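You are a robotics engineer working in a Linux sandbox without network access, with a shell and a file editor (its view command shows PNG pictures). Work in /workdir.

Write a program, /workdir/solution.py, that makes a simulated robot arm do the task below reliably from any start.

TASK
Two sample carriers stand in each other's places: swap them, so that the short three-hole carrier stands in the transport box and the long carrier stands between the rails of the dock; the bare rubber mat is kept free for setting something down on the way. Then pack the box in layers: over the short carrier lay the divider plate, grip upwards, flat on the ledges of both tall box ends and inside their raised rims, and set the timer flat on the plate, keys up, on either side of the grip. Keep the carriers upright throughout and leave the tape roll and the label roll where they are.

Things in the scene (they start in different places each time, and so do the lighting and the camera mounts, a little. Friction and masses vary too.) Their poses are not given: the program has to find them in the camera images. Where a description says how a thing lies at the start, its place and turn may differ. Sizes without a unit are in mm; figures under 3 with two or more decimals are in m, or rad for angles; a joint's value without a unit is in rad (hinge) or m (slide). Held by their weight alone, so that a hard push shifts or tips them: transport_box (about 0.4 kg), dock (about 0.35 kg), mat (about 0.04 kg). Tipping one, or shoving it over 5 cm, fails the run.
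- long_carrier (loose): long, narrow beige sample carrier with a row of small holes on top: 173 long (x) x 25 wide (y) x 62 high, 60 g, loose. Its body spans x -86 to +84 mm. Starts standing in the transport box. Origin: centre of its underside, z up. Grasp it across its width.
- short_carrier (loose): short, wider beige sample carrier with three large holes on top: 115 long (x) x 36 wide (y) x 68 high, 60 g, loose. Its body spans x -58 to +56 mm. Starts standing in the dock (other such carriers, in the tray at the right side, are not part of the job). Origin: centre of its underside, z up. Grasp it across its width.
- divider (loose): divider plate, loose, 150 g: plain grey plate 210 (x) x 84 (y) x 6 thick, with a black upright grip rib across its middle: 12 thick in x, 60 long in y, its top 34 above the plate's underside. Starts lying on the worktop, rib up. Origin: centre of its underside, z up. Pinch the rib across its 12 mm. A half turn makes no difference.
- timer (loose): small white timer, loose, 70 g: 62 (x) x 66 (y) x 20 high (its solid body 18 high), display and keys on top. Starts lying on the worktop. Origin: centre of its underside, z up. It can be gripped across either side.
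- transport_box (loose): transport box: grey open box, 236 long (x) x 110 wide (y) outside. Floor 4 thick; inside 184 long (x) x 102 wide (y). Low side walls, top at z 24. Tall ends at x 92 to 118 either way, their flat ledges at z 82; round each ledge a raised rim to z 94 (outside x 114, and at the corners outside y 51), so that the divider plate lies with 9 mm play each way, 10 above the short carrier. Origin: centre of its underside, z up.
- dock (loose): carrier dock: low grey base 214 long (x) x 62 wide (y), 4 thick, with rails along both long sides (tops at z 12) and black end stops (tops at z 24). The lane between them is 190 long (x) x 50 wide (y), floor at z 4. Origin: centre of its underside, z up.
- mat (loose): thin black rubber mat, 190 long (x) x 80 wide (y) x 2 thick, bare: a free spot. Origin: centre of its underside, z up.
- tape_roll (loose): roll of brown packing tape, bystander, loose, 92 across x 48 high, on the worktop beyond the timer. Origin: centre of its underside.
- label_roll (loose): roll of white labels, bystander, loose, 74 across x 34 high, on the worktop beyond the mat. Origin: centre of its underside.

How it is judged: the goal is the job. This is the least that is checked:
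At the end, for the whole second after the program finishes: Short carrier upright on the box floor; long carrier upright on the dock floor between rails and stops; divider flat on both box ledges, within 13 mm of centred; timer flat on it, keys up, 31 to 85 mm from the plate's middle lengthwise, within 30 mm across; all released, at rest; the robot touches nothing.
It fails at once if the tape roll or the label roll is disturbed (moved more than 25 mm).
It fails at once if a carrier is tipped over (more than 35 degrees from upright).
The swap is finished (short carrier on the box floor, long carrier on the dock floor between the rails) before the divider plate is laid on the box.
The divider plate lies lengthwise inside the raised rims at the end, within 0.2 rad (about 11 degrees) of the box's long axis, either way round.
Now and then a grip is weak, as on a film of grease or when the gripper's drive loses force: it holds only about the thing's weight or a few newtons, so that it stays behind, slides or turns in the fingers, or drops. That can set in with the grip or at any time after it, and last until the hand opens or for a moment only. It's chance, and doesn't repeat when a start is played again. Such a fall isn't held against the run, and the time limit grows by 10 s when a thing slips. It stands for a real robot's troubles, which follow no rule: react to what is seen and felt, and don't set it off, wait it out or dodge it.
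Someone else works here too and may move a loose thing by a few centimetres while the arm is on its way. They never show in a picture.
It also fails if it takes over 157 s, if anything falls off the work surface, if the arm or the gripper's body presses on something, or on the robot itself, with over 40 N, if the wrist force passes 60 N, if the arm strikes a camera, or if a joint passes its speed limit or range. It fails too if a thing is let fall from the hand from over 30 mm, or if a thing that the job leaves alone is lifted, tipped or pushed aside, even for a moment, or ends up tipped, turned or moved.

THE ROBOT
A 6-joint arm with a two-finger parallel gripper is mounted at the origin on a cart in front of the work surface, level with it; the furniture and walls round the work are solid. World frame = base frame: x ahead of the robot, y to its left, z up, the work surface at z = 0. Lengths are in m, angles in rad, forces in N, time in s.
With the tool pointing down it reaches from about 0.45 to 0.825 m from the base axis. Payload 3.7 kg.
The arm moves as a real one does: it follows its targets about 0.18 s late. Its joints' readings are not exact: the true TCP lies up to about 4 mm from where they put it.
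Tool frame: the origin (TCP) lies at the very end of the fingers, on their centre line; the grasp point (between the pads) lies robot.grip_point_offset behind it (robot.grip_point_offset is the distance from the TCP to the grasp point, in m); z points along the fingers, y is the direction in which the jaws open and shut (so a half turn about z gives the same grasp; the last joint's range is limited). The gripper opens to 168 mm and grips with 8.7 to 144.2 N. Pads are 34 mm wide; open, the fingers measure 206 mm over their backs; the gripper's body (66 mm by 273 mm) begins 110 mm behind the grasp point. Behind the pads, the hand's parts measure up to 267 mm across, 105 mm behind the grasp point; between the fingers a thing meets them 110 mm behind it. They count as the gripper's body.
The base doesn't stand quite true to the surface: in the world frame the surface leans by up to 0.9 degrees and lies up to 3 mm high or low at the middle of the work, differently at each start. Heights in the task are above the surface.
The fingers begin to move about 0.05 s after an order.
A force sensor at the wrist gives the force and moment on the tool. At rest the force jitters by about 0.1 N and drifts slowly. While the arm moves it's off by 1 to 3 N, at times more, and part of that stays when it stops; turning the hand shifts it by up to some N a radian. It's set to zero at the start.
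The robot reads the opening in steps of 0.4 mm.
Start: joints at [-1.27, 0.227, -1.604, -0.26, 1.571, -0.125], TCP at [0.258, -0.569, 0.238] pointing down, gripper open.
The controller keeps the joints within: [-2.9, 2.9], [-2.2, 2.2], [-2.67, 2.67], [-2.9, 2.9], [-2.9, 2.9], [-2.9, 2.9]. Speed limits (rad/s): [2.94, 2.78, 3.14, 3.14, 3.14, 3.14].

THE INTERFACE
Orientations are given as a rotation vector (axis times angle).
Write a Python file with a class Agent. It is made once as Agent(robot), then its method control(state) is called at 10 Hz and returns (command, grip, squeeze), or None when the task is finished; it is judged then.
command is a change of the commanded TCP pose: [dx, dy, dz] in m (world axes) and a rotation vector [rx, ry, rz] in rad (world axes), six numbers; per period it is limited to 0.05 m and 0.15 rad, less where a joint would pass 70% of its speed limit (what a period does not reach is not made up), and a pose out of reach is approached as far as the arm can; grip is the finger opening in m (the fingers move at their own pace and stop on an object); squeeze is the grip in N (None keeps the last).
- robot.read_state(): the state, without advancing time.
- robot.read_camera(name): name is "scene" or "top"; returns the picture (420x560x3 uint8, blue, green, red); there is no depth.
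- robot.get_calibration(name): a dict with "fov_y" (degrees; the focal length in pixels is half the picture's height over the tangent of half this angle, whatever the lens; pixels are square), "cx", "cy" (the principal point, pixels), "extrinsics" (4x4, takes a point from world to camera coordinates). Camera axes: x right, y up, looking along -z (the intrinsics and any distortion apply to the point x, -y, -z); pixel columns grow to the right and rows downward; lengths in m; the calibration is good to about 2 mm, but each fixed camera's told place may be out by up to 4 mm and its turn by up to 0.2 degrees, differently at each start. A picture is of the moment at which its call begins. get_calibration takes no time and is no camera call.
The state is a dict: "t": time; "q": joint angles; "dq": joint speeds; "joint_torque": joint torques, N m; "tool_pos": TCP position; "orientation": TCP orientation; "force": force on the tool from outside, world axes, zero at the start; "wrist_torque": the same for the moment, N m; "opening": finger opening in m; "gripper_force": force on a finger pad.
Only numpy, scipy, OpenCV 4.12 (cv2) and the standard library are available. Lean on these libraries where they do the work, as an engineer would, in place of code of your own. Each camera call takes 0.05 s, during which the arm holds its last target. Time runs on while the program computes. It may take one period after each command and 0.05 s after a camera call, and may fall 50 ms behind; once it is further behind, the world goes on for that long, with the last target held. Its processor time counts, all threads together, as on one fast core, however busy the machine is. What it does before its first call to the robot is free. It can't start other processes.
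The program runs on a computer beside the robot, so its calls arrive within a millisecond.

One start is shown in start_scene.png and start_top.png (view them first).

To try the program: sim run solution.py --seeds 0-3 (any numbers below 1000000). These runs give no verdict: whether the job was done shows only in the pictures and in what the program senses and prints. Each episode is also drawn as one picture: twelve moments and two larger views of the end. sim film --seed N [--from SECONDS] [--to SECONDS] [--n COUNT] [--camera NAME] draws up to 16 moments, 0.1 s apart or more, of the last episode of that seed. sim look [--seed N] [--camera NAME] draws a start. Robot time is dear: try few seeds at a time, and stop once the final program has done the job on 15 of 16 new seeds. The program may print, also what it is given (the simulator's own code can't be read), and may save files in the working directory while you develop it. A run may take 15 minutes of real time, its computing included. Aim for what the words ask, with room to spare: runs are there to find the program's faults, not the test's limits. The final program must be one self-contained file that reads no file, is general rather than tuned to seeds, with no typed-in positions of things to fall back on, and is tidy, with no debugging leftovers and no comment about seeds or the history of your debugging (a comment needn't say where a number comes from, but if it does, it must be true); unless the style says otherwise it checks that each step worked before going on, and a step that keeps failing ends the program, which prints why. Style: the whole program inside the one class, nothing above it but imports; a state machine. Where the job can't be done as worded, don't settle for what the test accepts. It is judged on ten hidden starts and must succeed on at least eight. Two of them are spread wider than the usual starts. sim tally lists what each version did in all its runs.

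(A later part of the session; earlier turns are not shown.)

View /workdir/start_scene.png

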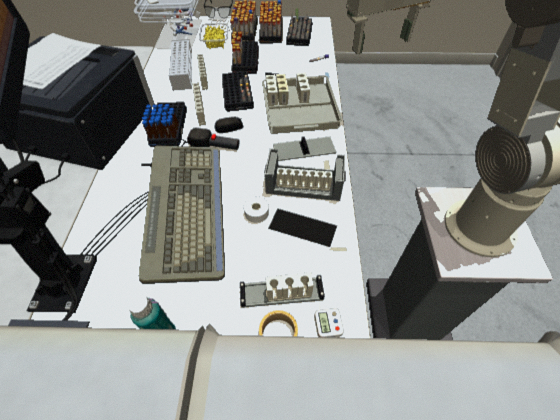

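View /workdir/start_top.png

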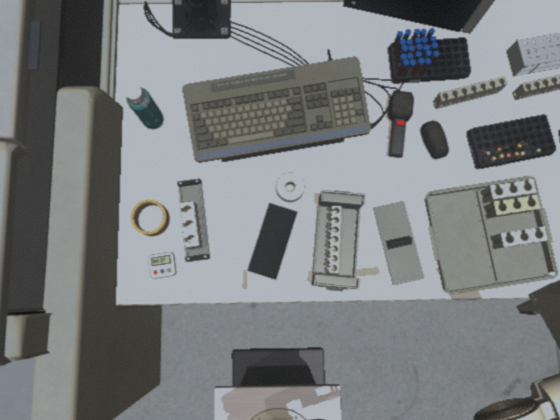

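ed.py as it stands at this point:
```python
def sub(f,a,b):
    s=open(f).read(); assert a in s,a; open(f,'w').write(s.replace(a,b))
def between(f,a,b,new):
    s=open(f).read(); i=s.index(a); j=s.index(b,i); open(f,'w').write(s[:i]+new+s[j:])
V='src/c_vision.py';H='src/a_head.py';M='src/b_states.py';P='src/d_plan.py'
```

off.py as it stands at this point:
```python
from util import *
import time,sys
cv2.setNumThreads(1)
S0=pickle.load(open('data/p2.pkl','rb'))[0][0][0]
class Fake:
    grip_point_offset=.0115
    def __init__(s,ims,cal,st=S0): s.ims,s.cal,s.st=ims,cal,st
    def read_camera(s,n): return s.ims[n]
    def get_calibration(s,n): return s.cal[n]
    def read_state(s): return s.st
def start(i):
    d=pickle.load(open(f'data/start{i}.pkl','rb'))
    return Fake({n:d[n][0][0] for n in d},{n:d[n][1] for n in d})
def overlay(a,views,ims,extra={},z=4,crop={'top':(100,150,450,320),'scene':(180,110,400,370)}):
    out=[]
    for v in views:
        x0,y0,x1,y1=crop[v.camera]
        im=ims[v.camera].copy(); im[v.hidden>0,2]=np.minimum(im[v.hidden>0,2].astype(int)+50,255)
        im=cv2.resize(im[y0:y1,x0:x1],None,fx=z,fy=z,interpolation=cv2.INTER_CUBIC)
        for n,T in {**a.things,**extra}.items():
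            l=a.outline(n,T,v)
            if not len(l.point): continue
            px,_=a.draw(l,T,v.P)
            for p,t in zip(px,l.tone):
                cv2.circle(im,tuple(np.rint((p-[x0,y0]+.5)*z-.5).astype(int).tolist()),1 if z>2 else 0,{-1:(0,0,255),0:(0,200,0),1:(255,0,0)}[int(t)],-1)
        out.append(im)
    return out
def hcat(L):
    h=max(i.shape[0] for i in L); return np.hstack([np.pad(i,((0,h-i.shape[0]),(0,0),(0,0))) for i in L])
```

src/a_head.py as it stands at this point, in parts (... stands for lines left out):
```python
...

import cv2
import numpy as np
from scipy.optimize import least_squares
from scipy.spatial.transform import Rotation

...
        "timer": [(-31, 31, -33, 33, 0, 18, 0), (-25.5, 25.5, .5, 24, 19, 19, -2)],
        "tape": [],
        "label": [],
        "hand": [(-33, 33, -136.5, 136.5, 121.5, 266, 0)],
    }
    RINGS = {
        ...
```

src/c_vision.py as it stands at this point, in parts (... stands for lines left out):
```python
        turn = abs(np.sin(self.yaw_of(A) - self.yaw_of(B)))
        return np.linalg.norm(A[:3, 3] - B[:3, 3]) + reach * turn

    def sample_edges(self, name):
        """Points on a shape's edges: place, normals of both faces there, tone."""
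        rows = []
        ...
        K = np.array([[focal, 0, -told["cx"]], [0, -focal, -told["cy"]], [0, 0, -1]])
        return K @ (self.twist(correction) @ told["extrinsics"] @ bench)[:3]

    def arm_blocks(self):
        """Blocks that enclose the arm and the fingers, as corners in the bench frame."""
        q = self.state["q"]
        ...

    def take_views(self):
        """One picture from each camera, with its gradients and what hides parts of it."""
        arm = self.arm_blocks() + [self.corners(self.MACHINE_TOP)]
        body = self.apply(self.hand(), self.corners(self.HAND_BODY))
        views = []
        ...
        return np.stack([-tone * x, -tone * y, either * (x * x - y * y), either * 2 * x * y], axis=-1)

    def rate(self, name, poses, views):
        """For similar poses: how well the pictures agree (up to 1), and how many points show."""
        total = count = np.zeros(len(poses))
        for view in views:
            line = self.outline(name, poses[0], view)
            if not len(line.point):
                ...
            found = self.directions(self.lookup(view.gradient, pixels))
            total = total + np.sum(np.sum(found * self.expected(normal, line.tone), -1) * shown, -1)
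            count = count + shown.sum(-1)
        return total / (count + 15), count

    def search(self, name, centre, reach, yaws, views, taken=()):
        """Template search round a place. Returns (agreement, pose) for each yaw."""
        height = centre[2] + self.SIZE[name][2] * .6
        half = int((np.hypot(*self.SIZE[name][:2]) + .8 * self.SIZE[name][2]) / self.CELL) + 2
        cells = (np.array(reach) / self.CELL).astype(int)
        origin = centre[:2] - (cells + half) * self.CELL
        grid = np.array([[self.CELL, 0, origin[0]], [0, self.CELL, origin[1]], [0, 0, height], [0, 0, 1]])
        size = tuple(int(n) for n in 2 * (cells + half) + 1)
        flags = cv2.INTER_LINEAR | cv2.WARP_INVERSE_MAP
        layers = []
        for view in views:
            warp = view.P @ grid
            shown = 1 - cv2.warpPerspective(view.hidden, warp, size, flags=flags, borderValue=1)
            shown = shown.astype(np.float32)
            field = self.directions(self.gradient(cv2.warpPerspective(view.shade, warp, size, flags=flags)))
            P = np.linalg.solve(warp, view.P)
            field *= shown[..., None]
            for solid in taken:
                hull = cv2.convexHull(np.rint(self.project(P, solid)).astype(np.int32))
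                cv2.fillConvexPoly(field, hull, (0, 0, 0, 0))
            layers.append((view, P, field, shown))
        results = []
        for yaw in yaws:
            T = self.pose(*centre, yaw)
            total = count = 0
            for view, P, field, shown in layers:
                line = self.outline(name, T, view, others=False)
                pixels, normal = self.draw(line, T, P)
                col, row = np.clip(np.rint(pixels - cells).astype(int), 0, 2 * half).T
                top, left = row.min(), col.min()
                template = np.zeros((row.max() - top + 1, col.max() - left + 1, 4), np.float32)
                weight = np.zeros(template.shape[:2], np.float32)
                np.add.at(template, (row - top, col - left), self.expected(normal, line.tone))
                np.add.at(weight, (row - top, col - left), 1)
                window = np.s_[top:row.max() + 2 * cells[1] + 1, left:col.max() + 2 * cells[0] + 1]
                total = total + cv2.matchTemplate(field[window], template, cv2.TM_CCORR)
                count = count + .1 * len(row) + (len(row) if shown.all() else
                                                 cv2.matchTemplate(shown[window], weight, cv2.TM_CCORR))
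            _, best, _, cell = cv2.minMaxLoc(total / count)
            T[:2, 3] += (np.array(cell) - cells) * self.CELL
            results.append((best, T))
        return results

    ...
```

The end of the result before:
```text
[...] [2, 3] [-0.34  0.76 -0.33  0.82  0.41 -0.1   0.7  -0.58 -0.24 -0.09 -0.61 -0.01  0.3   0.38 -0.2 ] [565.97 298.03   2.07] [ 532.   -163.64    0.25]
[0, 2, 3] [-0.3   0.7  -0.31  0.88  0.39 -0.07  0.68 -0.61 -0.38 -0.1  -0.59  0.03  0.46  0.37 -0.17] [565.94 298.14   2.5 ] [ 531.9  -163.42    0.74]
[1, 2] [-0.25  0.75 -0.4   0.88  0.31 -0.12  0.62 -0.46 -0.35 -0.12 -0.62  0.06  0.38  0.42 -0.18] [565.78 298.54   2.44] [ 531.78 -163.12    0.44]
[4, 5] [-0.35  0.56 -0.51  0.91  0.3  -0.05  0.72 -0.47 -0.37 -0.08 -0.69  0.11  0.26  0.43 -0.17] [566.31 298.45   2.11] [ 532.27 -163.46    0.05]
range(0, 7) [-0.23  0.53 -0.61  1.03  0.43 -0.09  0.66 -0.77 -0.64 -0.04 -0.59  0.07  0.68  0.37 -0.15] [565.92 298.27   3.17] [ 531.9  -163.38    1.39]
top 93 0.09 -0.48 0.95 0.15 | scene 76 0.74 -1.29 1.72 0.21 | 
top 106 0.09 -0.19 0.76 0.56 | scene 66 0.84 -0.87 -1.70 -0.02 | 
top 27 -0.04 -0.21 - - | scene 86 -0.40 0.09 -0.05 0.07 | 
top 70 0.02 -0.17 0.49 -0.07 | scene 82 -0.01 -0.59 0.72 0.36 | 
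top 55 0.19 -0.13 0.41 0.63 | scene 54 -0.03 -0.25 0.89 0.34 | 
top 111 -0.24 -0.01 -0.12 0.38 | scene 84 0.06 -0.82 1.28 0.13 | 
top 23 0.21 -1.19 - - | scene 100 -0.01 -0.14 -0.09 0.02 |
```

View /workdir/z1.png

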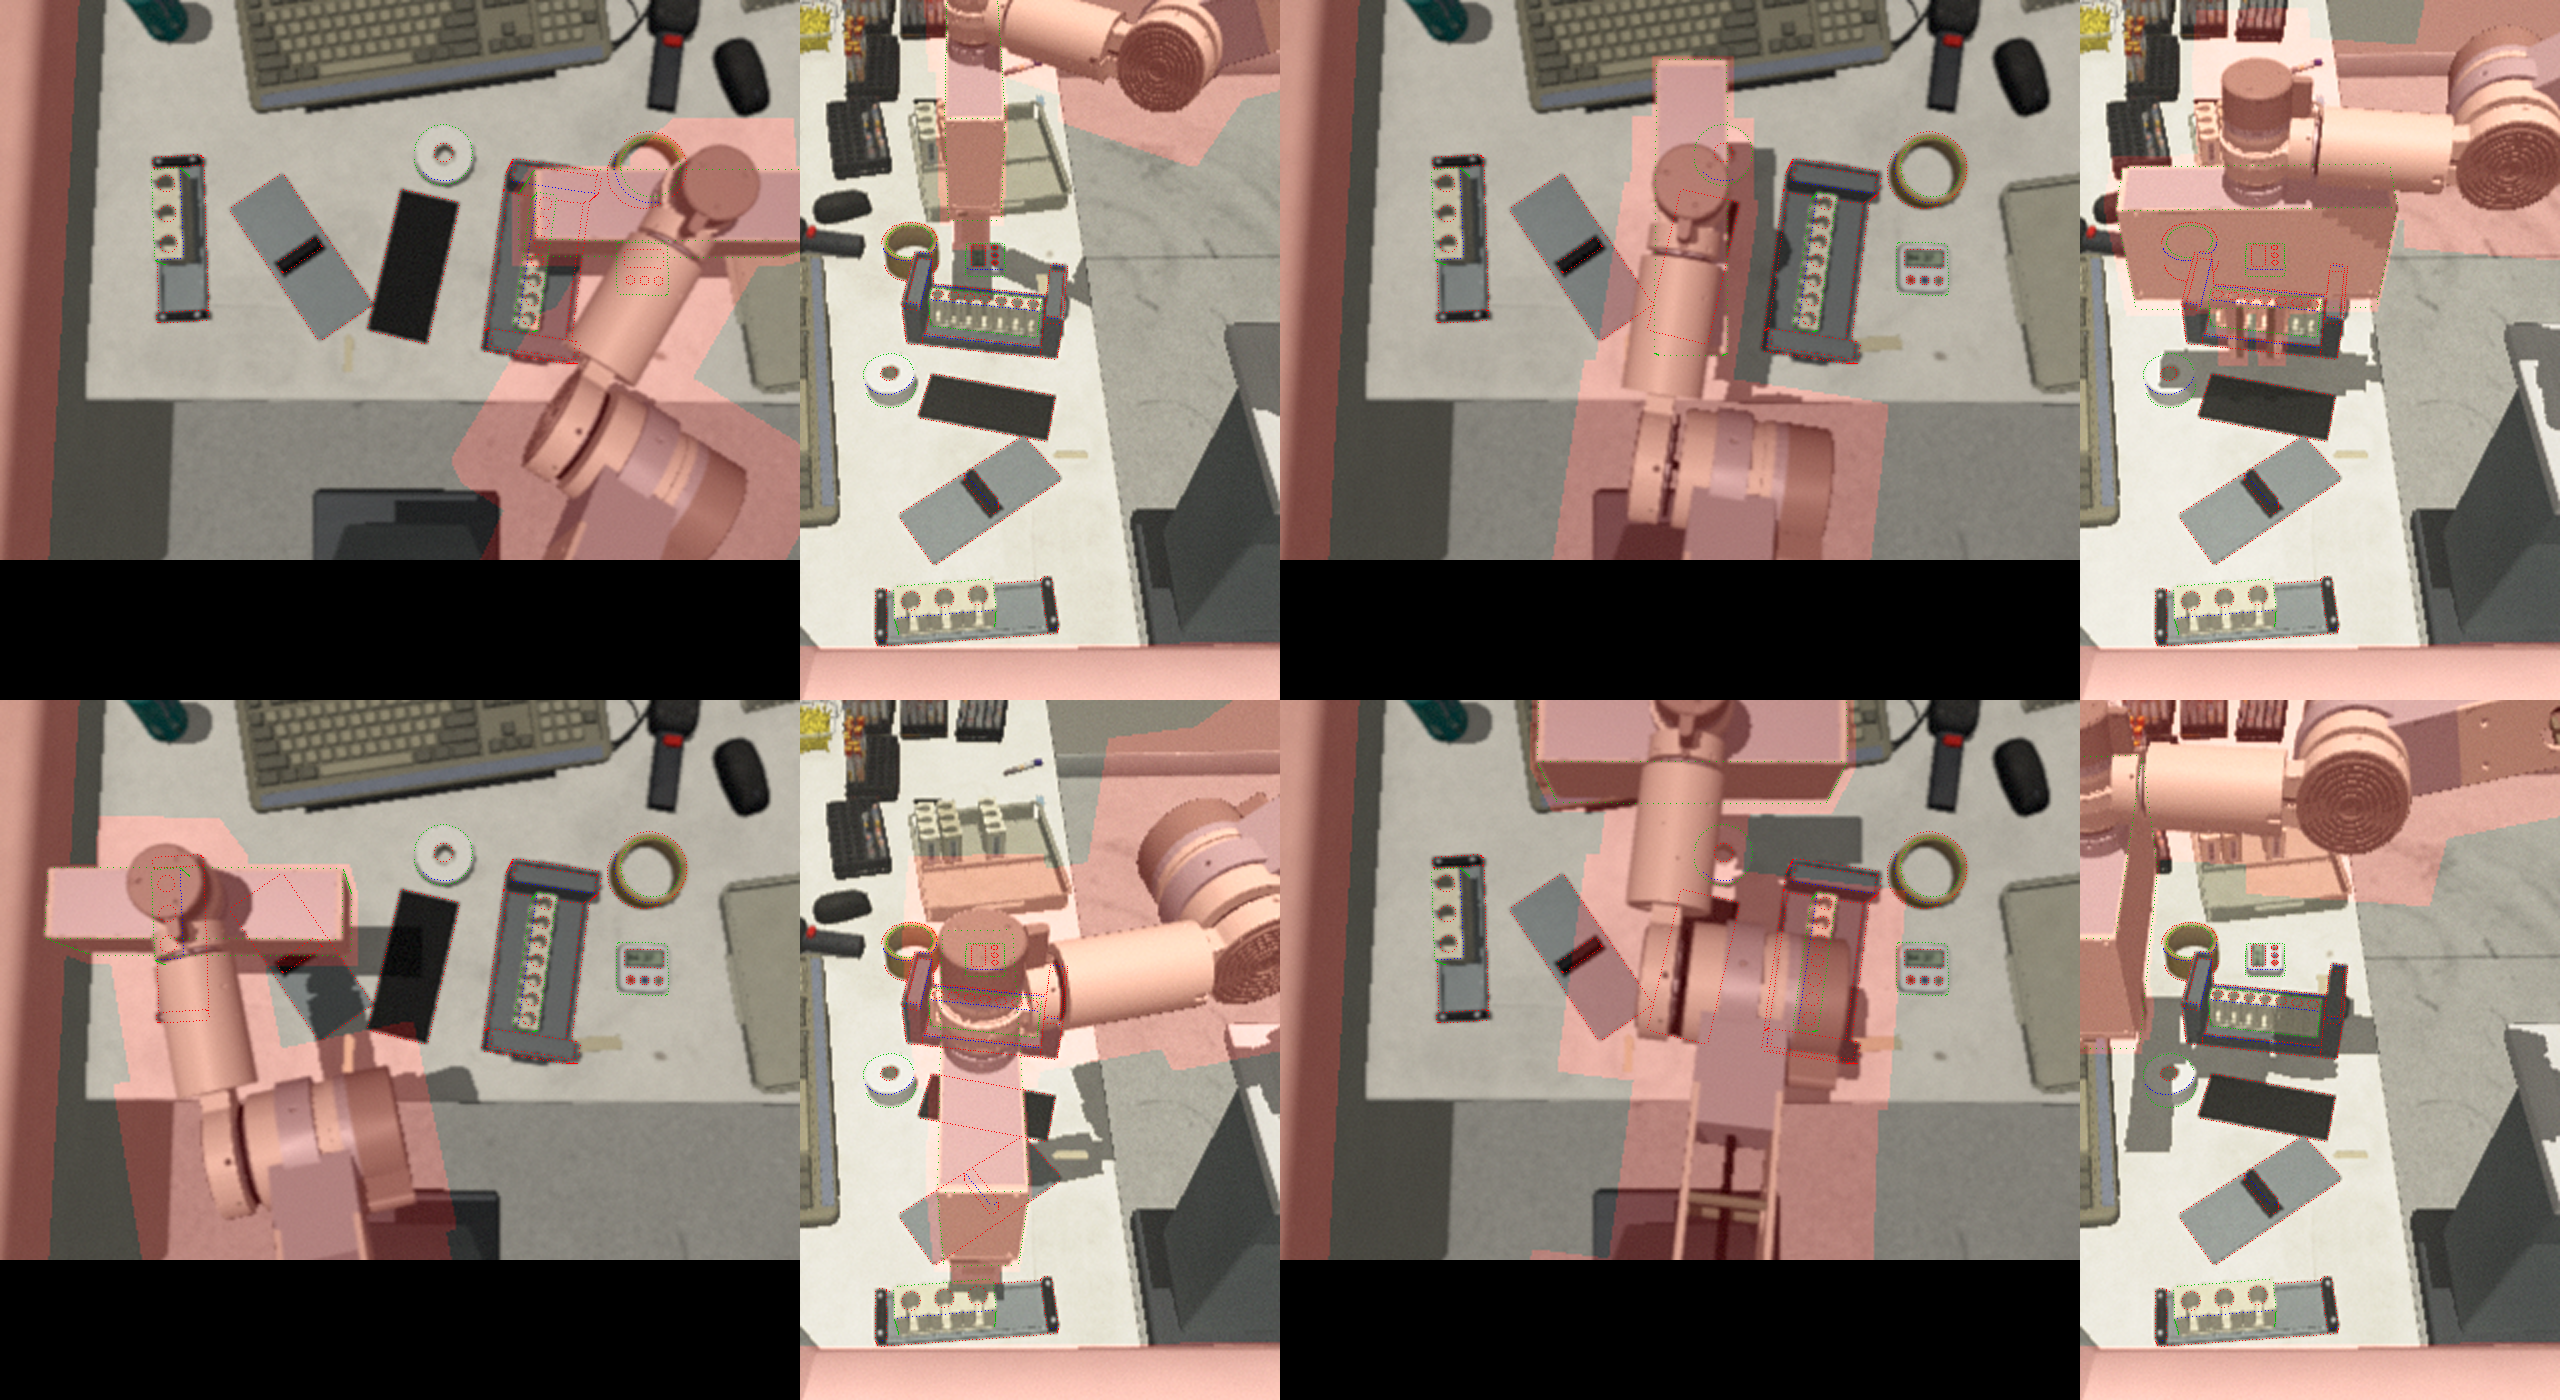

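```bash
cd /workdir; export OMP_NUM_THREADS=1 OPENBLAS_NUM_THREADS=1
python3 - <<'E'
from ed import *
sub(H,'121.5, 266, 0','119, 268, 0')
sub(H,'from scipy.optimize','from scipy import fft\nfrom scipy.optimize')
between(V,'    def arm_blocks','    def cover','''    def arm_solids(self):
        """Convex solids that enclose the arm and the fingers, as points in the bench frame."""
        q = self.state["q"]
        upper = np.linalg.solve(self.bench, self.pose(z=.33, yaw=q[0], pitch=q[1]))
        lower = upper @ self.pose(z=.334, pitch=-q[2])
        wrist = lower @ self.pose(z=.326, pitch=q[3])
        hand = self.hand()
        angles = np.arange(12) * np.pi / 6
        tubes = [(upper, .12, -.1, .42), (lower, .08, -.08, .3), (hand, .038, .266, .41),
                 (wrist @ self.pose(roll=-np.pi / 2), .065, -.075, .115),
                 (wrist @ self.pose(y=.078), .045, 0, .22)]
        solids = [self.apply(T, np.array([(r * np.cos(a), r * np.sin(a), z) for a in angles for z in ends]))
                  for T, r, *ends in tubes]
        jaw = self.state["opening"] / 2
        return solids + [self.apply(hand, self.corners((-.017, .017, s * jaw, s * (jaw + .019), 0, .12)))
                         for s in (1, -1)]

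''')
sub(V,'self.arm_blocks()','self.arm_solids()')
between(V,'''        half = int((np.hypot''','    def match','''        half = int((np.hypot(*self.SIZE[name][:2]) + .8 * self.SIZE[name][2]) / self.CELL) + 2
        cells = (np.array(reach) / self.CELL).astype(int)
        origin = centre[:2] - (cells + half) * self.CELL
        grid = np.array([[self.CELL, 0, origin[0]], [0, self.CELL, origin[1]], [0, 0, height], [0, 0, 1]])
        size = tuple(fft.next_fast_len(int(n), real=True) for n in 2 * (cells + half) + 1)
        flags = cv2.INTER_LINEAR | cv2.WARP_INVERSE_MAP
        layers = []
        for view in views:
            warp = view.P @ grid
            P = np.linalg.solve(warp, view.P)
            shown = 1 - cv2.warpPerspective(view.hidden, warp, size, flags=flags, borderValue=1)
            field = self.directions(self.gradient(cv2.warpPerspective(view.shade, warp, size, flags=flags)))
            field *= shown[..., None]
            for solid in taken:
                hull = cv2.convexHull(np.rint(self.project(P, solid)).astype(np.int32))
                cv2.fillConvexPoly(field, hull, (0, 0, 0, 0))
            layers.append((view, P, fft.rfft2(np.moveaxis(np.dstack([field, shown]), 2, 0))))
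        results = []
        for yaw in yaws:
            T = self.pose(*centre, yaw)
            product = points = 0
            for view, P, spectrum in layers:
                line = self.outline(name, T, view, others=False)
                pixels, normal = self.draw(line, T, P)
                col, row = np.clip(np.rint(pixels - cells).astype(int), 0, 2 * half).T
                template = np.zeros((5, 2 * half + 1, 2 * half + 1), np.float32)
                values = np.c_[self.expected(normal, line.tone), np.ones(len(row))]
                np.add.at(template, (np.s_[:], row, col), values.T.astype(np.float32))
                product = product + spectrum * fft.rfft2(template, size[::-1]).conj()
                points += len(row)
            maps = fft.irfft2([product[:4].sum(axis=0), product[4]], size[::-1])
            total, count = maps[:, :2 * cells[1] + 1, :2 * cells[0] + 1]
            _, best, _, cell = cv2.minMaxLoc(total / (count + .1 * points))
            T[:2, 3] += (np.array(cell) - cells) * self.CELL
            results.append((best, T))
        return results

''')
sub(V,'''        """For similar poses: how well the pictures agree (up to 1), and how many points show."""
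        total = count = np.zeros(len(poses))
''','''        """For similar poses: how well the pictures agree (up to 1), and what share
        of the outline shows (1 for each camera that sees all of it)."""
        total = count = np.zeros(len(poses))
''')
sub(V,"return total / (count + 15), count","return total / (count + 15), count / self.outline_size[name]")
open(V,'a').write('''
    def track(self, name, views):
        """Follows a thing that may have been moved. Returns whether it was recognised."""
        old = self.things[name]
        (old_score,), (shown,) = self.rate(name, [old], views)
        if shown < self.MIN_SHOWN:
            return False
        enough = .6 * self.first_score[name]
        score, T = self.find_near(name, old, views)
        (_,), (new_shown,) = self.rate(name, [T], views)
        shift = self.gap(name, old, T)
        if score > enough and new_shown >= self.MIN_SHOWN:
            if score > old_score + .08 or (shift < .008 and new_shown > .9 and name not in self.measured):
                self.things[name] = T
                self.measured.add(name)
                return True
        return old_score > enough

    def track_in_hand(self, views):
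        """Looks for the held thing having slid or turned between the pads."""
        hand = self.hand()
        slips = [(0, 0, 0)] + list(itertools.product(
            np.arange(-12, 13) * .003, np.arange(-6, 2) * .004, np.arange(-5, 6) * .07))
        poses = np.tile(np.eye(4), (len(slips), 1, 1))
        poses[:, 0, 3], poses[:, 2, 3], turn = np.transpose(slips)
        poses[:, :3, :3] = Rotation.from_euler("y", turn).as_matrix()
        poses = hand @ poses @ np.linalg.inv(self.grasp.hand)
        score, shown = self.rate(self.held, poses, views)
        best = np.argmax(score * (shown >= self.MIN_SHOWN))
        if shown[0] >= self.MIN_SHOWN and score[best] > max(score[0] + .12, .7 * self.first_score[self.held]):
            self.grasp.hand = np.linalg.solve(poses[best], hand)

    def look(self):
        """Updates every thing that shows. Returns the names of those recognised."""
        views = self.take_views()
        if self.held:
            self.track_in_hand(views)
            self.things[self.held] = self.hand() @ np.linalg.inv(self.grasp.hand)
        return {name for name in self.things if name != self.held and self.track(name, views)}

    def find_lost(self, name):
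        """Looks for a thing on the bench and on top of the box. Returns whether it was found."""
        views = self.take_views()
        fits = [self.find_anywhere(name, views, ["box"]),
                self.find_near(name, self.settle(name, self.things[name] * [[1], [1], [0], [1]]), views, np.pi)]
        for level in (.004, .082 + .006 * (name == "timer" and self.in_place("divider"))):
            for along in (-.05, .05):
                fits.append(self.find_near(name, self.things["box"] @ self.pose(along, 0, level), views, np.pi))
        score, T = max(fits, key=lambda fit: fit[0])
        if score > .6 * self.first_score[name]:
            self.things[name] = T
            return True
        return False
''')
open(H,'a').write('''    MIN_SHOWN = .25  # share of an outline that must show for a verdict on it

    # The fixed work cell, in m: where things can lie, the machine at its left
    # (less a margin), the machine's hood, and the clutter round the edge.
    WORK_AREA = (.38, .76, -.4, .4)
    WALL_Y = .399
    MACHINE_TOP = (-.2, 1.3, .46, .8, 0, .455)
    CLUTTER = [(.3, .66, -.8, -.385, 0, .05), (.755, 1.1, -.6, .25, 0, .05), (.8, .9, .29, .39, 0, .2)]

    HAND_BODY = (-.033, .033, -.1365, .1365, .117, .268)
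    HOVER = .14  # height of the empty hand between jobs
    SQUEEZE = 20.
    MAX_TRIES = 4

    # Ways to hold a thing: turn of the jaws from its y axis, width between the
    # pads, heights of the TCP above its underside (best first), cost.
    GRASPS = {
        "long": [(0, .025, (.032, .04, .047), 0)],
        "short": [(0, .036, (.036, .045, .053), 0), (np.pi / 2, .114, (.04, .05), .6)],
        "divider": [(np.pi / 2, .012, (.012, .017), 0), (0, .06, (.012,), 2)],
        "timer": [(0, .066, (.005, .008), 0), (np.pi / 2, .062, (.005, .008), 0)],
    }
    # Where a thing goes on its base: level, offsets along, offsets across, number of turns.
    SLOTS = {
        ("short", "mat"): (.002, (0, -.025, .025), (0, -.012, .012), 2),
        ("long", "dock"): (.004, (0,), (0, -.006, .006), 2),
        ("short", "box"): (.004, (0,), (0, -.018, .018), 2),
        ("divider", "box"): (.082, (0,), (0,), 2),
        ("timer", "divider"): (.006, (-.058, .058), (0, -.008, .008), 4),
    }
    # Heights above a slot at which a misplaced thing would meet its base's rims.
    RIMS = {("long", "dock"): (.008, .02), ("short", "box"): (.02,), ("divider", "box"): (.012,)}
''')
E
cat > src/b_states.py <<'E'

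    def __init__(self, robot):
        self.edges = {name: self.sample_edges(name) for name in self.BLOCKS}
        self.solid = {name: self.solid_blocks(name) for name in self.SIZE}
        self.robot = robot
        self.state = robot.read_state()
        self.calibration = {camera: robot.get_calibration(camera) for camera in self.CAMERAS}
        self.correction = {camera: np.zeros(6) for camera in self.CAMERAS}
        self.adjustment = np.zeros(15)
        self.bench = np.eye(4)
        self.outline_size = {name: self.count_outline(name) for name in self.SIZE}
        self.things = {}
        self.first_score = {}
        self.first_views = None
        self.hand_views = []
        self.measured = set()  # things whose pose comes from a picture, not from the hand
        self.unchecked = set()  # things let go and not seen since
        self.job = self.grasp = self.pick = self.place = self.held = None
        self.tries = {}
        self.stepped_back = False
        self.commanded = self.hand()
        self.jaws = self.state["opening"]
        self.enter("survey")

    # ----------------------------------------------------------- state machine
    # A state is a generator: it yields one hand pose per period and returns
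    # the name of the next state.

    def enter(self, phase):
        self.phase = phase
        self.running = getattr(self, "state_" + phase)() if phase != "done" else None

    def control(self, state):
        self.state = state
        if self.held and state["opening"] < self.grasp.width - .006:
            self.enter("recover")
        while self.phase != "done":
            try:
                target = self.bench @ next(self.running)
            except StopIteration as end:
                self.enter(end.value)
                continue
            turn = Rotation.from_matrix(target[:3, :3] @ self.commanded[:3, :3].T).as_rotvec()
            command = np.r_[target[:3, 3] - self.commanded[:3, 3], turn]
            self.commanded = target
            return command, self.jaws, self.SQUEEZE
        return None

    def say(self, text):
        print(f"{self.state['t']:5.1f} s: {text}")

    def give_up(self, why):
        self.say("giving up: " + why)
        return "done"

    def retry(self, why, phase):
        """Counts a failure against the present job and goes on, or gives up."""
        self.tries[self.job] = self.tries.get(self.job, 0) + 1
        if self.tries[self.job] > self.MAX_TRIES:
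            return self.give_up(why)
        self.say(why)
        return phase

    def state_survey(self):
        """Finds everything while the arm is still out of the way."""
        for _ in range(self.MAX_TRIES):
            yield from self.wait(1)
            views = self.first_views = self.take_views()
            self.things = {}
            for name in ("mat", "divider", "box", "dock", "timer", "tape", "label"):
                _, self.things[name] = self.find_anywhere(name, views, list(self.things))
            for name, base in (("long", "box"), ("short", "dock")):
                _, self.things[name] = self.find_near(name, self.settle(name, self.things[base]), views, .55)
            missing = [name for name, T in self.things.items() if self.rate(name, [T], views)[0][0] < .25]
            if not missing:
                return "calibrate"
        return self.give_up("cannot find " + ", ".join(missing))

    def state_calibrate(self):
        """Shows the hand to the cameras, to tie them to the arm and find the bench plane."""
        self.jaws = .06
        for T in (self.pose(.55, -.15, .16, -np.pi / 2), self.pose(.55, .08, self.HOVER, -.3)):
            yield from self.move(T)
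            yield from self.come_to_rest()
            self.hand_views.append((self.bench @ self.hand(), self.take_views()))
        for span in (5, 3, 2):
            self.adjust(span)
        if abs(self.adjustment).max() > 5:
            return self.give_up("the cameras and the arm disagree")
        views = self.first_views
        self.aim(views)
        self.first_score = {name: self.rate(name, [T], views)[0][0] for name, T in self.things.items()}
        self.measured = set(self.things)
        return "approach"

    def state_approach(self):
        """Chooses the next job, hovers over its thing and makes sure it is still there."""
        job = self.next_job()
        if job is None:
            return "inspect"
        if job != self.job:
            self.job, self.stepped_back = job, False
        name = job[0]
        planned_for = self.things[name]
        if not self.plan_transfer():
            return self.retry(f"no room to move the {name} to the {job[1]}", "step_back")
        self.jaws = self.pick.opening
        yield from self.move(self.at_height(self.pick.hand, self.HOVER))
        yield from self.come_to_rest()
        seen = self.look()
        self.unchecked -= seen
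        if self.unchecked or (name not in seen and not self.stepped_back):
            return "step_back"
        if self.next_job() != job or self.gap(name, planned_for, self.things[name]) > .008:
            return "approach"
        return "grip" if self.plan_transfer() else "approach"

    def state_step_back(self):
        """Takes the arm out of the cameras' way to see the things that matter now."""
        wanted = self.unchecked | {self.job[1] if self.held else self.job[0]}
        missing = yield from self.look_from_aside(wanted)
        if missing:
            return self.retry("cannot see the " + ", ".join(missing), "step_back")
        self.stepped_back = True
        return "carry" if self.held else "approach"

    def state_grip(self):
        """Lowers the open fingers round the thing and checks what they close on."""
        name = self.job[0]
        goal = self.pick.hand
        self.jaws = self.pick.opening
        yield from self.move(self.at_height(goal, self.HOVER))
        yield from self.wait_for_jaws()
        top = self.things[name][2, 3] + self.SIZE[name][2]
        dip = goal[2, 3] - self.apply(goal, self.hand_points(self.jaws))[:, 2].min()
        touched = yield from self.lower(goal[2, 3], [top - dip, top, top + dip], .0015)
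        if touched:
            blocked = self.hand()[2, 3] > goal[2, 3] + .004
            yield from self.rise(self.HOVER if blocked else self.hand()[2, 3] + .003)
            if blocked:
                return self.retry(f"the fingers met something above the {name}", "step_back")
        yield from self.close_jaws()
        if (abs(self.state["opening"] - self.grasp.width) > .004
                or self.state["gripper_force"] < self.SQUEEZE / 2):
            yield from self.open_jaws(self.pick)
            yield from self.rise(self.HOVER)
            return self.retry(f"no firm grip on the {name}", "step_back")
        self.grasp.hand[2, 3] += self.hand()[2, 3] - goal[2, 3]
        self.held, self.stepped_back = name, False
        return "carry"

    def state_carry(self):
        """Lifts the thing, brings it over its place and makes sure the place is still there."""
        name, base = self.job
        planned_for = self.things[base]
        height = self.carry_height()
        yield from self.rise(height)
        yield from self.move(self.at_height(self.place.hand, height))
        yield from self.come_to_rest()
        seen = self.look()
        if base not in seen and not self.stepped_back:
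            return "step_back"
        place = self.plan_place(self.grasp)
        if place is None:
            return self.retry(f"no room for the {name} on the {base}", "step_back")
        self.place = place
        return "carry" if self.gap(base, planned_for, self.things[base]) > .008 else "set_down"

    def state_set_down(self):
        """Lowers the thing until it touches, and lets go if that is at the right height."""
        name, base = self.job
        goal = self.place.hand
        height = self.target()[2, 3]
        yield from self.move(self.at_height(goal, height))
        level = goal[2, 3]
        rims = [level + rim for rim in self.RIMS.get(self.job, ())]
        touched = yield from self.lower(level - .006, [level + .025, level] + rims, .001)
        early = self.hand()[2, 3] - level
        if touched and early > .005 and not self.grasp.came_down_early:
            self.grasp.came_down_early = True
            yield from self.rise(height)
            return self.retry(f"the {name} touched down {early * 1000:.0f} mm early", "step_back")
        self.held = None
        yield from self.open_jaws(self.place)
        yield from self.rise(self.HOVER)
        self.things[name] = self.place.thing
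        self.measured.discard(name)
        self.unchecked.add(name)
        self.unchecked -= self.look()
        if name not in self.unchecked and self.next_job() == self.job:
            return self.retry(f"the {name} is not where it belongs", "approach")
        self.say(f"set the {name} down on the {base}")
        return "approach"

    def state_recover(self):
        """The fingers have closed on nothing: the thing stayed behind or fell."""
        name, self.held = self.held, None
        T = self.hand() @ np.linalg.inv(self.grasp.hand)
        self.things[name] = self.settle(name, self.pose(*T[:2, 3], 0, self.yaw_of(T)))
        self.measured.discard(name)
        self.unchecked.add(name)
        yield from self.wait(2)
        yield from self.rise(self.HOVER)
        return self.retry(f"the {name} slipped out of the hand", "step_back")

    def state_inspect(self):
        """Checks the finished work from a clear viewpoint."""
        missing = yield from self.look_from_aside({"long", "dock", "box", "divider", "timer"})
        if missing:
            return self.retry("cannot see the " + ", ".join(missing), "inspect")
        if self.next_job():
            return self.retry(f"the {self.next_job()[0]} is not where it belongs", "approach")
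        self.say("finished")
        return "done"

    def look_from_aside(self, wanted):
        """Moves to the right of the wanted things and looks. Returns those not found."""
        y = max(min(self.things[name][1, 3] for name in wanted) - .28, -.56)
        yaw = self.yaw_of(self.target())
        yield from self.move(self.pose(.47, y, .2, yaw) @ self.hand_tilt())
        yield from self.come_to_rest()
        missing = {name for name in wanted - self.look() if not self.find_lost(name)}
        self.unchecked -= wanted - missing
        return missing

    # ------------------------------------------------------------------ motion

    def hand(self):
        """Where the hand is."""
        tool = self.twist(np.r_[self.state["tool_pos"], self.state["orientation"]])
        return np.linalg.solve(self.bench, tool @ np.diag([1., -1, -1, 1]))

    def target(self):
        """Where the hand was last told to be."""
        return np.linalg.solve(self.bench, self.commanded)

    def hand_tilt(self):
        """The tilt of the hand that keeps what it holds upright."""
        if not self.held:
            return np.eye(4)
        T = self.pose(yaw=-self.yaw_of(self.grasp.hand)) @ self.grasp.hand
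        T[:3, 3] = 0
        return T

    @staticmethod
    def at_height(T, z):
        T = T.copy()
        T[2, 3] = z
        return T

    def wait(self, periods):
        for _ in range(periods):
            yield self.target()

    def move(self, goal, speed=.4):
        """A smooth straight move that gives way to the machine's wall."""
        start = self.target()
        a, b = (Rotation.from_matrix(T[:3, :3]).as_euler("ZYX") for T in (start, goal))
        distance = np.linalg.norm(goal[:3, 3] - start[:3, 3])
        turn = np.linalg.norm(b - a)
        if distance < .0003 and turn < .003:
            return
        seconds = max(1.5 * distance / speed, np.sqrt(5 * distance), 1.5 * turn / 1.2, np.sqrt(1.2 * turn))
        for u in np.linspace(0, 1, int(seconds * 10) + 2)[1:]:
            u = u * u * (3 - 2 * u)
            T = self.pose(*(start[:3, 3] + u * (goal[:3, 3] - start[:3, 3])), *(a + u * (b - a)))
            T[1, 3] -= max(0, self.past_wall(T))
            yield T

    def rise(self, height, speed=.25):
        if height > self.target()[2, 3]:
            yield from self.move(self.at_height(self.target(), height), speed)

    def come_to_rest(self):
        """Waits for the arm to stop, and makes up what the controller cut from the move."""
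        goal = self.target()
        for _ in range(2):
            yield from self.wait(3)
            for _ in range(10):
                if abs(self.state["dq"]).max() < .015:
                    break
                yield from self.wait(1)
            miss = np.linalg.solve(goal, self.hand())
            if np.linalg.norm(miss[:3, 3]) < .003 and abs(miss[:3, :3] - np.eye(3)).max() < .015:
                return
            self.commanded = self.bench @ self.hand()
            yield from self.move(goal)

    def lower(self, end, risky, creep):
        """Goes straight down, creeping past the risky heights. Returns whether it touched."""
        yield from self.move(self.at_height(self.target(), min(self.target()[2, 3], max(risky) + .007)), .25)
        yield from self.wait(3)
        rest = self.state["force"][2]
        z = self.target()[2, 3]
        last_periods = 2
        while last_periods:
            near = min(abs(z - height) for height in [*risky, end])
            z = max(end, z - (creep if near < .005 else min(.004, max(creep, near - .004))))
            last_periods -= z == end
            yield self.at_height(self.target(), z)
            if self.state["force"][2] - rest > 3:
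                yield self.at_height(self.target(), self.hand()[2, 3])
                yield from self.wait(2)
                return True
        return False

    def wait_for_jaws(self):
        for _ in range(20):
            if abs(self.state["opening"] - self.jaws) < .0015:
                return
            yield from self.wait(1)

    def close_jaws(self):
        """Closes slowly, so that a thing off centre is nudged and not knocked."""
        while self.jaws > self.grasp.width - .008:
            self.jaws = max(0, self.jaws - .005)
            yield from self.wait(1)
        self.jaws = 0
        for _ in range(10):
            before = self.state["opening"]
            yield from self.wait(2)
            if abs(self.state["opening"] - before) < .0005:
                return

    def open_jaws(self, stance):
        """Lets go. A leaning thing is given little room, so the rising fingers stand it up."""
        self.jaws = stance.opening
        if stance.lean:
            self.jaws = 1.1 * self.state["opening"] + .004
        yield from self.wait(2)
        yield from self.wait_for_jaws()
        if stance.lean:
            yield from self.rise(self.target()[2, 3] + .035, .035)
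E
cat > src/d_plan.py <<'E'

    # ---------------------------------------------------------------- planning

    def offset_on(self, name, base):
        """A thing's offset along its base, the greatest offset of its ends across, its height."""
        T = np.linalg.solve(self.things[base], self.things[name])
        swing = self.SIZE[name][0] * abs(T[1, 0]) * (name != "timer")
        return abs(T[0, 3]), abs(T[1, 3]) + swing, T[2, 3]

    def in_place(self, name):
        base, least, most, across, level = self.GOALS[name]
        x, y, z = self.offset_on(name, base)
        return least <= x <= most and y <= across and abs(z - level) < .005

    def next_job(self):
        """The next (thing, base), judged from where everything now is."""
        if not self.in_place("long"):
            short = np.linalg.solve(self.things["dock"], self.things["short"])
            if abs(short[0, 3]) < .14 and abs(short[1, 3]) < .05:
                return "short", "mat"
        for name, (base, *_) in self.GOALS.items():
            if not self.in_place(name):
                return name, base
        return None

    def carry_height(self):
        """The TCP height at which the held thing clears everything on the bench."""
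        tallest = max(T[2, 3] + self.SIZE[name][2] for name, T in self.things.items() if name != self.held)
        points = self.apply(np.linalg.inv(self.grasp.hand), self.hull(self.held))
        hang = -(points @ self.place.hand[2, :3]).min()
        return tallest + hang + .025

    def past_wall(self, hand):
        return self.apply(hand, self.corners(self.HAND_BODY))[:, 1].max() - self.WALL_Y

    def hand_points(self, opening):
        """Points on the fingers and on the underside of the gripper's body."""
        sides = np.outer([-1, 1], [opening / 2, opening / 2 + .019]).ravel()
        fingers = itertools.product((-.017, 0, .017), sides, (0, .03, .06))
        body = itertools.product(np.linspace(-.033, .033, 4), np.linspace(-.1365, .1365, 19), [.114])
        return np.array([*fingers, *body])

    def clearance(self, hand, opening, but):
        """The sideways room between the hand and whatever stands as high as its parts."""
        points = self.apply(hand, self.hand_points(opening))
        if points[:, 2].min() < .0025:
            return -1
        solids = [(np.reshape(self.CLUTTER, (-1, 3, 2)), np.eye(4), 0)]
        for name, T in self.things.items():
            x, y, height, radius = self.SIZE[name]
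            if name != but:
                solids.append((np.array([[[0, 0], [0, 0], [0, height]]]) if radius else self.solid[name], T, radius))
        room = 1
        for limits, T, radius in solids:
            local = (points - T[:3, 3]) @ T[:3, :3]
            out = np.maximum(limits[:, None, :2, 0] - local[:, :2], local[:, :2] - limits[:, None, :2, 1])
            distance = np.linalg.norm(np.maximum(out, 0), axis=2) - radius
            room = np.min(distance[local[:, 2] < limits[:, None, 2, 1] + .0025], initial=room)
        return room

    def stance(self, T, grasp, picking):
        """The best way for the hand to stand at a thing with pose T, or None.

        The gripper's body is wider than the room next to the machine. There the
        hand, and the thing with it, lean away from the wall as little as will do."""
        name = self.job[0]
        hand = T @ grasp.hand
        if abs(self.yaw_of(hand)) > 2.1:
            return None
        side = -np.sign(hand[1, 1])
        edge = self.pose(yaw=self.yaw_of(grasp.hand)) @ self.pose(y=side * grasp.width / 2)
        lean = 0
        while self.past_wall(hand) > 0:
            lean += .015
            if lean > self.MAX_LEAN[name]:
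                return None
            hand = T @ edge @ self.twist([0, 0, 0, -side * lean, 0, 0]) @ np.linalg.solve(edge, grasp.hand)
        best = None
        for rank, play in enumerate((.016, .011, .007, .004)):
            if lean:
                play = play + self.SIZE[name][2] * np.tan(lean) if picking else .004
            opening = min(grasp.width + 2 * play, .165)
            room = self.clearance(hand, opening, name)
            cost = 8 * lean + (.1 if picking else .02) * rank ** 2 + 200 * max(0, .008 - room)
            if room > .001 and (best is None or cost < best.cost):
                best = SimpleNamespace(thing=T, hand=hand, opening=opening, lean=lean, cost=cost)
            if room > .008:
                break
        return best

    def plan_place(self, grasp, start=None, bound=np.inf):
        """The cheapest way to set the thing on its base with this grasp, or None."""
        level, alongs, acrosses, turns = self.SLOTS[self.job]
        yaw = self.yaw_of(self.target() if start is None else start)
        options = []
        for x, y, k in itertools.product(alongs, acrosses, range(turns)):
            T = self.things[self.job[1]] @ self.pose(x, y, level, 2 * np.pi * k / turns)
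            cost = .15 * (y != 0) + .15 * (x != alongs[0]) + .1 * abs(self.yaw_of(T @ grasp.hand) - yaw)
            options.append((cost + max(0, .47 - np.hypot(*T[:2, 3])) * 20, T))
        best = None
        for cost, T in sorted(options, key=lambda option: option[0]):
            place = self.stance(T, grasp, False) if cost < bound else None
            if place and cost + place.cost < bound:
                bound = place.cost = cost + place.cost
                best = place
        return best

    def plan_transfer(self):
        """Chooses a grasp that suits both ends of the job. Returns whether there is one."""
        T = self.things[self.job[0]]
        yaw = self.yaw_of(self.target())
        options = []
        for turn, width, heights, cost in self.GRASPS[self.job[0]]:
            for flip, rank, pitch in itertools.product((0, np.pi), range(len(heights)), (0, -.18, .18, -.35, .35)):
                hand = self.pose(0, 0, heights[rank] + .017 * abs(np.sin(pitch)) / 2, turn + flip, pitch)
                grasp = SimpleNamespace(hand=hand, width=width, came_down_early=False)
                swing = abs(self.yaw_of(T @ hand) - yaw)
                options.append((cost + .2 * rank + 2.5 * abs(pitch) + .1 * swing, grasp))
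        bound = np.inf
        for cost, grasp in sorted(options, key=lambda option: option[0]):
            pick = self.stance(T, grasp, True) if cost < bound else None
            place = pick and self.plan_place(grasp, pick.hand, bound - cost - pick.cost)
            if place:
                bound = cost + pick.cost + place.cost
                self.grasp, self.pick, self.place = grasp, pick, place
        return bound < np.inf
E
python3 - <<'E'
from ed import *
open(H,'a').write('''    # When a thing counts as in place, in the order of the work: base, least and
    # greatest offset along it, greatest offset across it, level.
    GOALS = {
        "long": ("dock", 0, .012, .016, .004),
        "short": ("box", 0, .037, .036, .004),
        "divider": ("box", 0, .0105, .0115, .082),
        "timer": ("divider", .038, .078, .022, .006),
    }
    MAX_LEAN = {"long": .46, "short": .3, "divider": 0, "timer": .4}
''')
sub(V,'''    def sample_edges''','''    def solid_blocks(self, name):
        """Limits of the blocks that hide what is behind a thing; a roll counts as its core."""
        x, y, height, _ = self.SIZE[name]
        blocks = [np.array(block[:6]) / 1000 for block in self.BLOCKS[name]]
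        return np.reshape(blocks or [-.6 * x, .6 * x, -.6 * y, .6 * y, 0, height], (-1, 3, 2))

    def count_outline(self, name):
        """How many edge points a thing shows to a camera above it."""
        view = SimpleNamespace(eye=np.array([.2, .3, 1]))
        return len(self.outline(name, np.eye(4), view, others=False).point)

    def sample_edges''')
E
cat > dev_tail.py <<'E'


import pickle as _pk, time as _tm
_A=Agent
class Agent(_A):
    def __init__(s,robot):
        class R:
            def __getattr__(q,k): return getattr(robot,k)
            def read_camera(q,n):
                im=robot.read_camera(n); s.ims[n]=im; return im
        s.ims={};s.rec=[];s.trace=[]
        _A.__init__(s,R())
        s.id='data/r%d.pkl'%int(abs(s.calibration['top']['extrinsics'][0,3]*1e9)%1e6); print('REC',s.id); s.f=open(s.id,'wb'); s.put('cal',s.calibration)
    def put(s,*x): _pk.dump(x,s.f); s.f.flush()
    def take_views(s):
        v=_A.take_views(s)
        s.put('view',s.state,dict(s.ims),dict(s.things),s.bench,s.correction,s.held,s.grasp and s.grasp.hand.copy(),s.first_score,s.phase); return v
    def enter(s,p):
        _A.enter(s,p)
        if p=='approach' and not s.job: print('  cal',s.adjustment.round(1).tolist(),{n:(round(T[0,3],2).item(),round(T[1,3],3).item(),round(s.yaw_of(T),2).item(),round(s.first_score[n],2).item()) for n,T in s.things.items()})
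        if p=='grip': print(f"  {s.state['t']:.1f} grip {s.job} w {s.grasp.width} h {s.grasp.hand[2,3]:.3f} pitch {s.grasp.hand[2,0]:.2f} open {s.pick.opening:.3f} lean {s.pick.lean:.2f}/{s.place.lean:.2f} cost {s.pick.cost:.2f}/{s.place.cost:.2f}")
        if p in('step_back','recover'): print(f"  {s.state['t']:.1f} {p}")
        if p=='done' and s.first_score: print('  end',{n:(np.array(s.offset_on(n,g[0]))*1000).round(1).tolist() for n,g in s.GOALS.items()})
    def track(s,n,v):
        o=s.things[n]; a,sh=s.rate(n,[o],v); r=_A.track(s,n,v); g=s.gap(n,o,s.things[n])
        if g>.003 or (not r and (sh[0]>s.MIN_SHOWN or n in s.job)): print(f"    {s.state['t']:.1f} track {n} ok {r} old {a[0]:.2f} new {s.rate(n,[s.things[n]],v)[0][0]:.2f} ref {s.first_score[n]:.2f} shown {sh[0]:.2f} moved {g*1000:.1f}")
        return r
    def track_in_hand(s,v):
        o=s.grasp.hand.copy(); _A.track_in_hand(s,v)
        if abs(o-s.grasp.hand).max()>0: d=np.linalg.solve(s.grasp.hand,o); print('    IN HAND',d[:3,3].round(3),d[2,0].round(2))
    def lower(s,end,risky,creep):
        r=yield from _A.lower(s,end,risky,creep)
        if r or s.held: print(f"    {s.state['t']:.1f} lower touched {r} dz {(s.hand()[2,3]-end-.006*bool(s.held))*1000:.1f}")
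        return r
    def control(s,st):
        c=_A.control(s,st); s.put('tick',st,s.phase,s.held,s.commanded,s.jaws)
        if s.held and st['gripper_force']<12 and not getattr(s,'weak',0): print(f"    {st['t']:.1f} WEAK {st['gripper_force']:.1f}")
        s.weak=s.held and st['gripper_force']<12
        return c
E
cat > run.sh <<'E'
cat src/a_head.py src/b_states.py src/d_plan.py src/c_vision.py > solution.py; cat solution.py dev_tail.py > dev.py
[ -z "$1" ] && exit
sim run dev.py --seeds $1 > last.log; cut -c1-420 last.log | grep -v REC
awk '/^seed [0-9]+:/{s=$2;gsub(":","",s)} /REC/{print "mv " $2 " data/run" s ".pkl"}' last.log | sh
E
sh run.sh
cat > t4.py <<'E'
from off import *
from solution import Agent
for i in range(16):
    r=start(i); a=Agent(r); t=time.process_time(); g=a.running
    try:
        while 1: next(g)
    except StopIteration as e: print(i,e.value,round(time.process_time()-t,1),end=' ')
    for job in a.SLOTS:
        assert a.next_job()==job,(a.next_job(),job)
        a.job=job;t=time.process_time();ok=a.plan_transfer()
        print(f"| {ok and ''} {a.grasp.width} h{a.grasp.hand[2,3]:.3f} p{a.grasp.hand[2,0]:.1f} l{a.pick.lean:.2f}/{a.place.lean:.2f} c{a.pick.cost:.1f}/{a.place.cost:.1f} {time.process_time()-t:.2f}s",end='')
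        a.things[job[0]]=a.place.thing; a.commanded=a.place.hand
    print()
E
python3 t4.py
python3 -c "
from off import *
P=cam(start(0).cal['top'])
for p in [(435,200),(450,290),(198,158),(378,138),(412,154),(446,154),(163,114)]: print(p,back(P,p,0).round(3))"
```

```text
0 calibrate 5.3 |  0.114 h0.040 p0.0 l0.00/0.00 c0.0/0.0 0.04s|  0.025 h0.032 p0.0 l0.00/0.21 c0.0/1.9 0.24s|  0.036 h0.036 p0.0 l0.00/0.00 c0.0/0.0 0.01s|  0.012 h0.012 p0.0 l0.00/0.00 c0.0/0.1 0.01s|  0.066 h0.005 p0.0 l0.00/0.00 c0.0/0.1 0.02s
1 calibrate 4.7 |  0.114 h0.040 p0.0 l0.00/0.00 c0.0/0.0 0.02s|  0.025 h0.032 p0.0 l0.00/0.42 c0.0/3.5 0.29s|  0.036 h0.036 p0.0 l0.00/0.00 c0.0/0.0 0.01s|  0.012 h0.012 p0.0 l0.00/0.00 c0.0/0.0 0.01s|  0.066 h0.005 p0.0 l0.00/0.00 c0.0/0.1 0.02s
2 calibrate 5.3 |  0.114 h0.040 p0.0 l0.00/0.00 c0.0/0.0 0.16s|  0.025 h0.032 p0.0 l0.00/0.00 c0.0/0.0 0.00s|  0.114 h0.040 p0.0 l0.00/0.00 c0.0/0.1 0.04s|  0.012 h0.012 p0.0 l0.00/0.00 c0.0/0.0 0.01s|  0.062 h0.005 p0.0 l0.00/0.00 c0.0/0.0 0.03s
3 calibrate 5.5 |  0.036 h0.036 p0.0 l0.00/0.00 c0.0/0.0 0.01s|  0.025 h0.032 p0.0 l0.00/0.00 c0.0/0.0 0.01s|  0.036 h0.036 p0.0 l0.00/0.00 c0.0/0.0 0.01s|  0.012 h0.012 p0.0 l0.00/0.00 c0.0/0.0 0.01s|  0.062 h0.005 p0.0 l0.00/0.00 c0.0/0.0 0.04s
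4 calibrate 5.1 |  0.114 h0.040 p0.0 l0.00/0.00 c0.0/0.0 0.14s|  0.025 h0.032 p0.0 l0.00/0.00 c0.0/0.0 0.01s|  0.114 h0.040 p0.0 l0.00/0.00 c0.0/0.1 0.04s|  0.012 h0.012 p0.0 l0.00/0.00 c0.0/0.1 0.01s|  0.062 h0.005 p0.0 l0.00/0.00 c0.0/0.0 0.04s
5 calibrate 5.3 |  0.036 h0.036 p0.0 l0.00/0.00 c0.0/0.0 0.01s|  0.025 h0.032 p0.0 l0.00/0.00 c0.0/0.0 0.01s|  0.036 h0.036 p0.0 l0.00/0.00 c0.0/0.0 0.01s|  0.012 h0.012 p0.0 l0.00/0.00 c0.0/0.0 0.01s|  0.066 h0.005 p0.0 l0.00/0.00 c0.0/0.1 0.02s
6 calibrate 5.3 |  0.036 h0.036 p0.0 l0.00/0.00 c0.0/0.0 0.01s|  0.025 h0.032 p0.0 l0.00/0.00 c0.0/0.0 0.01s|  0.036 h0.036 p0.0 l0.00/0.00 c0.0/0.0 0.01s|  0.012 h0.012 p0.0 l0.00/0.00 c0.0/0.0 0.01s|  0.062 h0.005 p0.0 l0.00/0.00 c0.0/0.0 0.04s
7 calibrate 5.3 |  0.036 h0.036 p0.0 l0.00/0.00 c0.0/0.0 0.01s|  0.025 h0.032 p0.0 l0.00/0.00 c0.0/0.0 0.01s|  0.036 h0.036 p0.0 l0.00/0.00 c0.0/0.0 0.01s|  0.012 h0.012 p0.0 l0.00/0.00 c0.0/0.0 0.01s|  0.066 h0.005 p0.0 l0.00/0.00 c0.0/0.1 0.02s
8 calibrate 5.4 |  0.036 h0.036 p0.0 l0.00/0.00 c0.0/0.0 0.01s|  0.025 h0.032 p0.0 l0.00/0.00 c0.0/0.0 0.01s|  0.036 h0.036 p0.0 l0.00/0.00 c0.0/0.0 0.01s|  0.012 h0.012 p0.0 l0.00/0.00 c0.0/0.0 0.01s|  0.062 h0.005 p0.0 l0.00/0.00 c0.0/0.0 0.04s
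9 calibrate 4.5 |  0.036 h0.036 p0.0 l0.00/0.00 c0.0/0.2 0.01s|  0.025 h0.032 p0.0 l0.00/0.00 c0.0/0.0 0.00s|  0.036 h0.036 p0.0 l0.00/0.00 c0.0/0.0 0.01s|  0.012 h0.012 p0.0 l0.00/0.00 c0.0/0.0 0.01s|  0.066 h0.005 p0.0 l0.00/0.00 c0.0/0.0 0.04s
10 calibrate 4.6 |  0.036 h0.036 p0.0 l0.00/0.00 c0.0/0.0 0.01s|  0.025 h0.032 p0.0 l0.14/0.00 c1.1/0.0 0.08s|  0.114 h0.040 p0.0 l0.00/0.00 c0.0/0.1 0.12s|  0.012 h0.012 p0.0 l0.00/0.00 c0.0/0.0 0.01s|  0.066 h0.005 p0.0 l0.00/0.00 c0.1/1.0 1.62s
11 calibrate 4.7 |  0.114 h0.040 p0.0 l0.00/0.00 c0.0/0.0 0.06s|  0.025 h0.032 p0.0 l0.00/0.24 c0.0/2.1 0.28s|  0.036 h0.036 p0.0 l0.00/0.00 c0.0/0.0 0.01s|  0.012 h0.012 p0.0 l0.00/0.00 c0.0/0.0 0.01s|  0.062 h0.005 p0.0 l0.00/0.00 c0.0/0.0 0.02s
12 calibrate 5.1 |  0.114 h0.040 p0.0 l0.00/0.00 c0.0/0.0 0.15s|  0.025 h0.032 p0.0 l0.00/0.00 c0.0/0.0 0.01s|  0.114 h0.040 p0.0 l0.00/0.00 c0.0/0.1 0.04s|  0.012 h0.012 p0.0 l0.00/0.00 c0.0/0.0 0.01s|  0.066 h0.005 p0.0 l0.00/0.00 c0.0/0.2 0.03s
13 calibrate 4.9 |  0.036 h0.036 p0.0 l0.00/0.00 c0.0/0.0 0.01s|  0.025 h0.032 p0.0 l0.00/0.00 c0.0/0.0 0.01s|  0.036 h0.036 p0.0 l0.00/0.00 c0.0/0.0 0.01s|  0.012 h0.012 p0.0 l0.00/0.00 c0.0/0.1 0.01s|  0.062 h0.005 p0.0 l0.00/0.00 c0.0/0.1 0.01s
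14 calibrate 5.1 |  0.036 h0.036 p0.0 l0.00/0.00 c0.1/0.0 0.01s|  0.025 h0.034 p0.2 l0.03/0.00 c0.2/0.0 0.03s|  0.036 h0.036 p0.0 l0.00/0.00 c0.0/0.2 0.01s|  0.012 h0.012 p0.0 l0.00/0.00 c0.0/0.0 0.01s|  0.062 h0.005 p0.0 l0.00/0.00 c0.0/0.2 0.08s
15 calibrate 5.1 |  0.114 h0.040 p0.0 l0.00/0.00 c0.0/0.0 0.28s|  0.025 h0.032 p0.0 l0.00/0.00 c0.0/0.0 0.01s|  0.114 h0.040 p0.0 l0.00/0.00 c0.0/0.1 0.10s|  0.012 h0.012 p0.0 l0.00/0.00 c0.0/0.0 0.01s|  0.066 h0.005 p0.0 l0.00/0.00 c0.1/0.0 0.02s
(435, 200) [ 0.624 -0.393]
(450, 290) [ 0.391 -0.422]
(198, 158) [0.736 0.234]
(378, 138) [ 0.792 -0.248]
(412, 154) [ 0.749 -0.337]
(446, 154) [ 0.749 -0.428]
(163, 114) [0.858 0.332]
```

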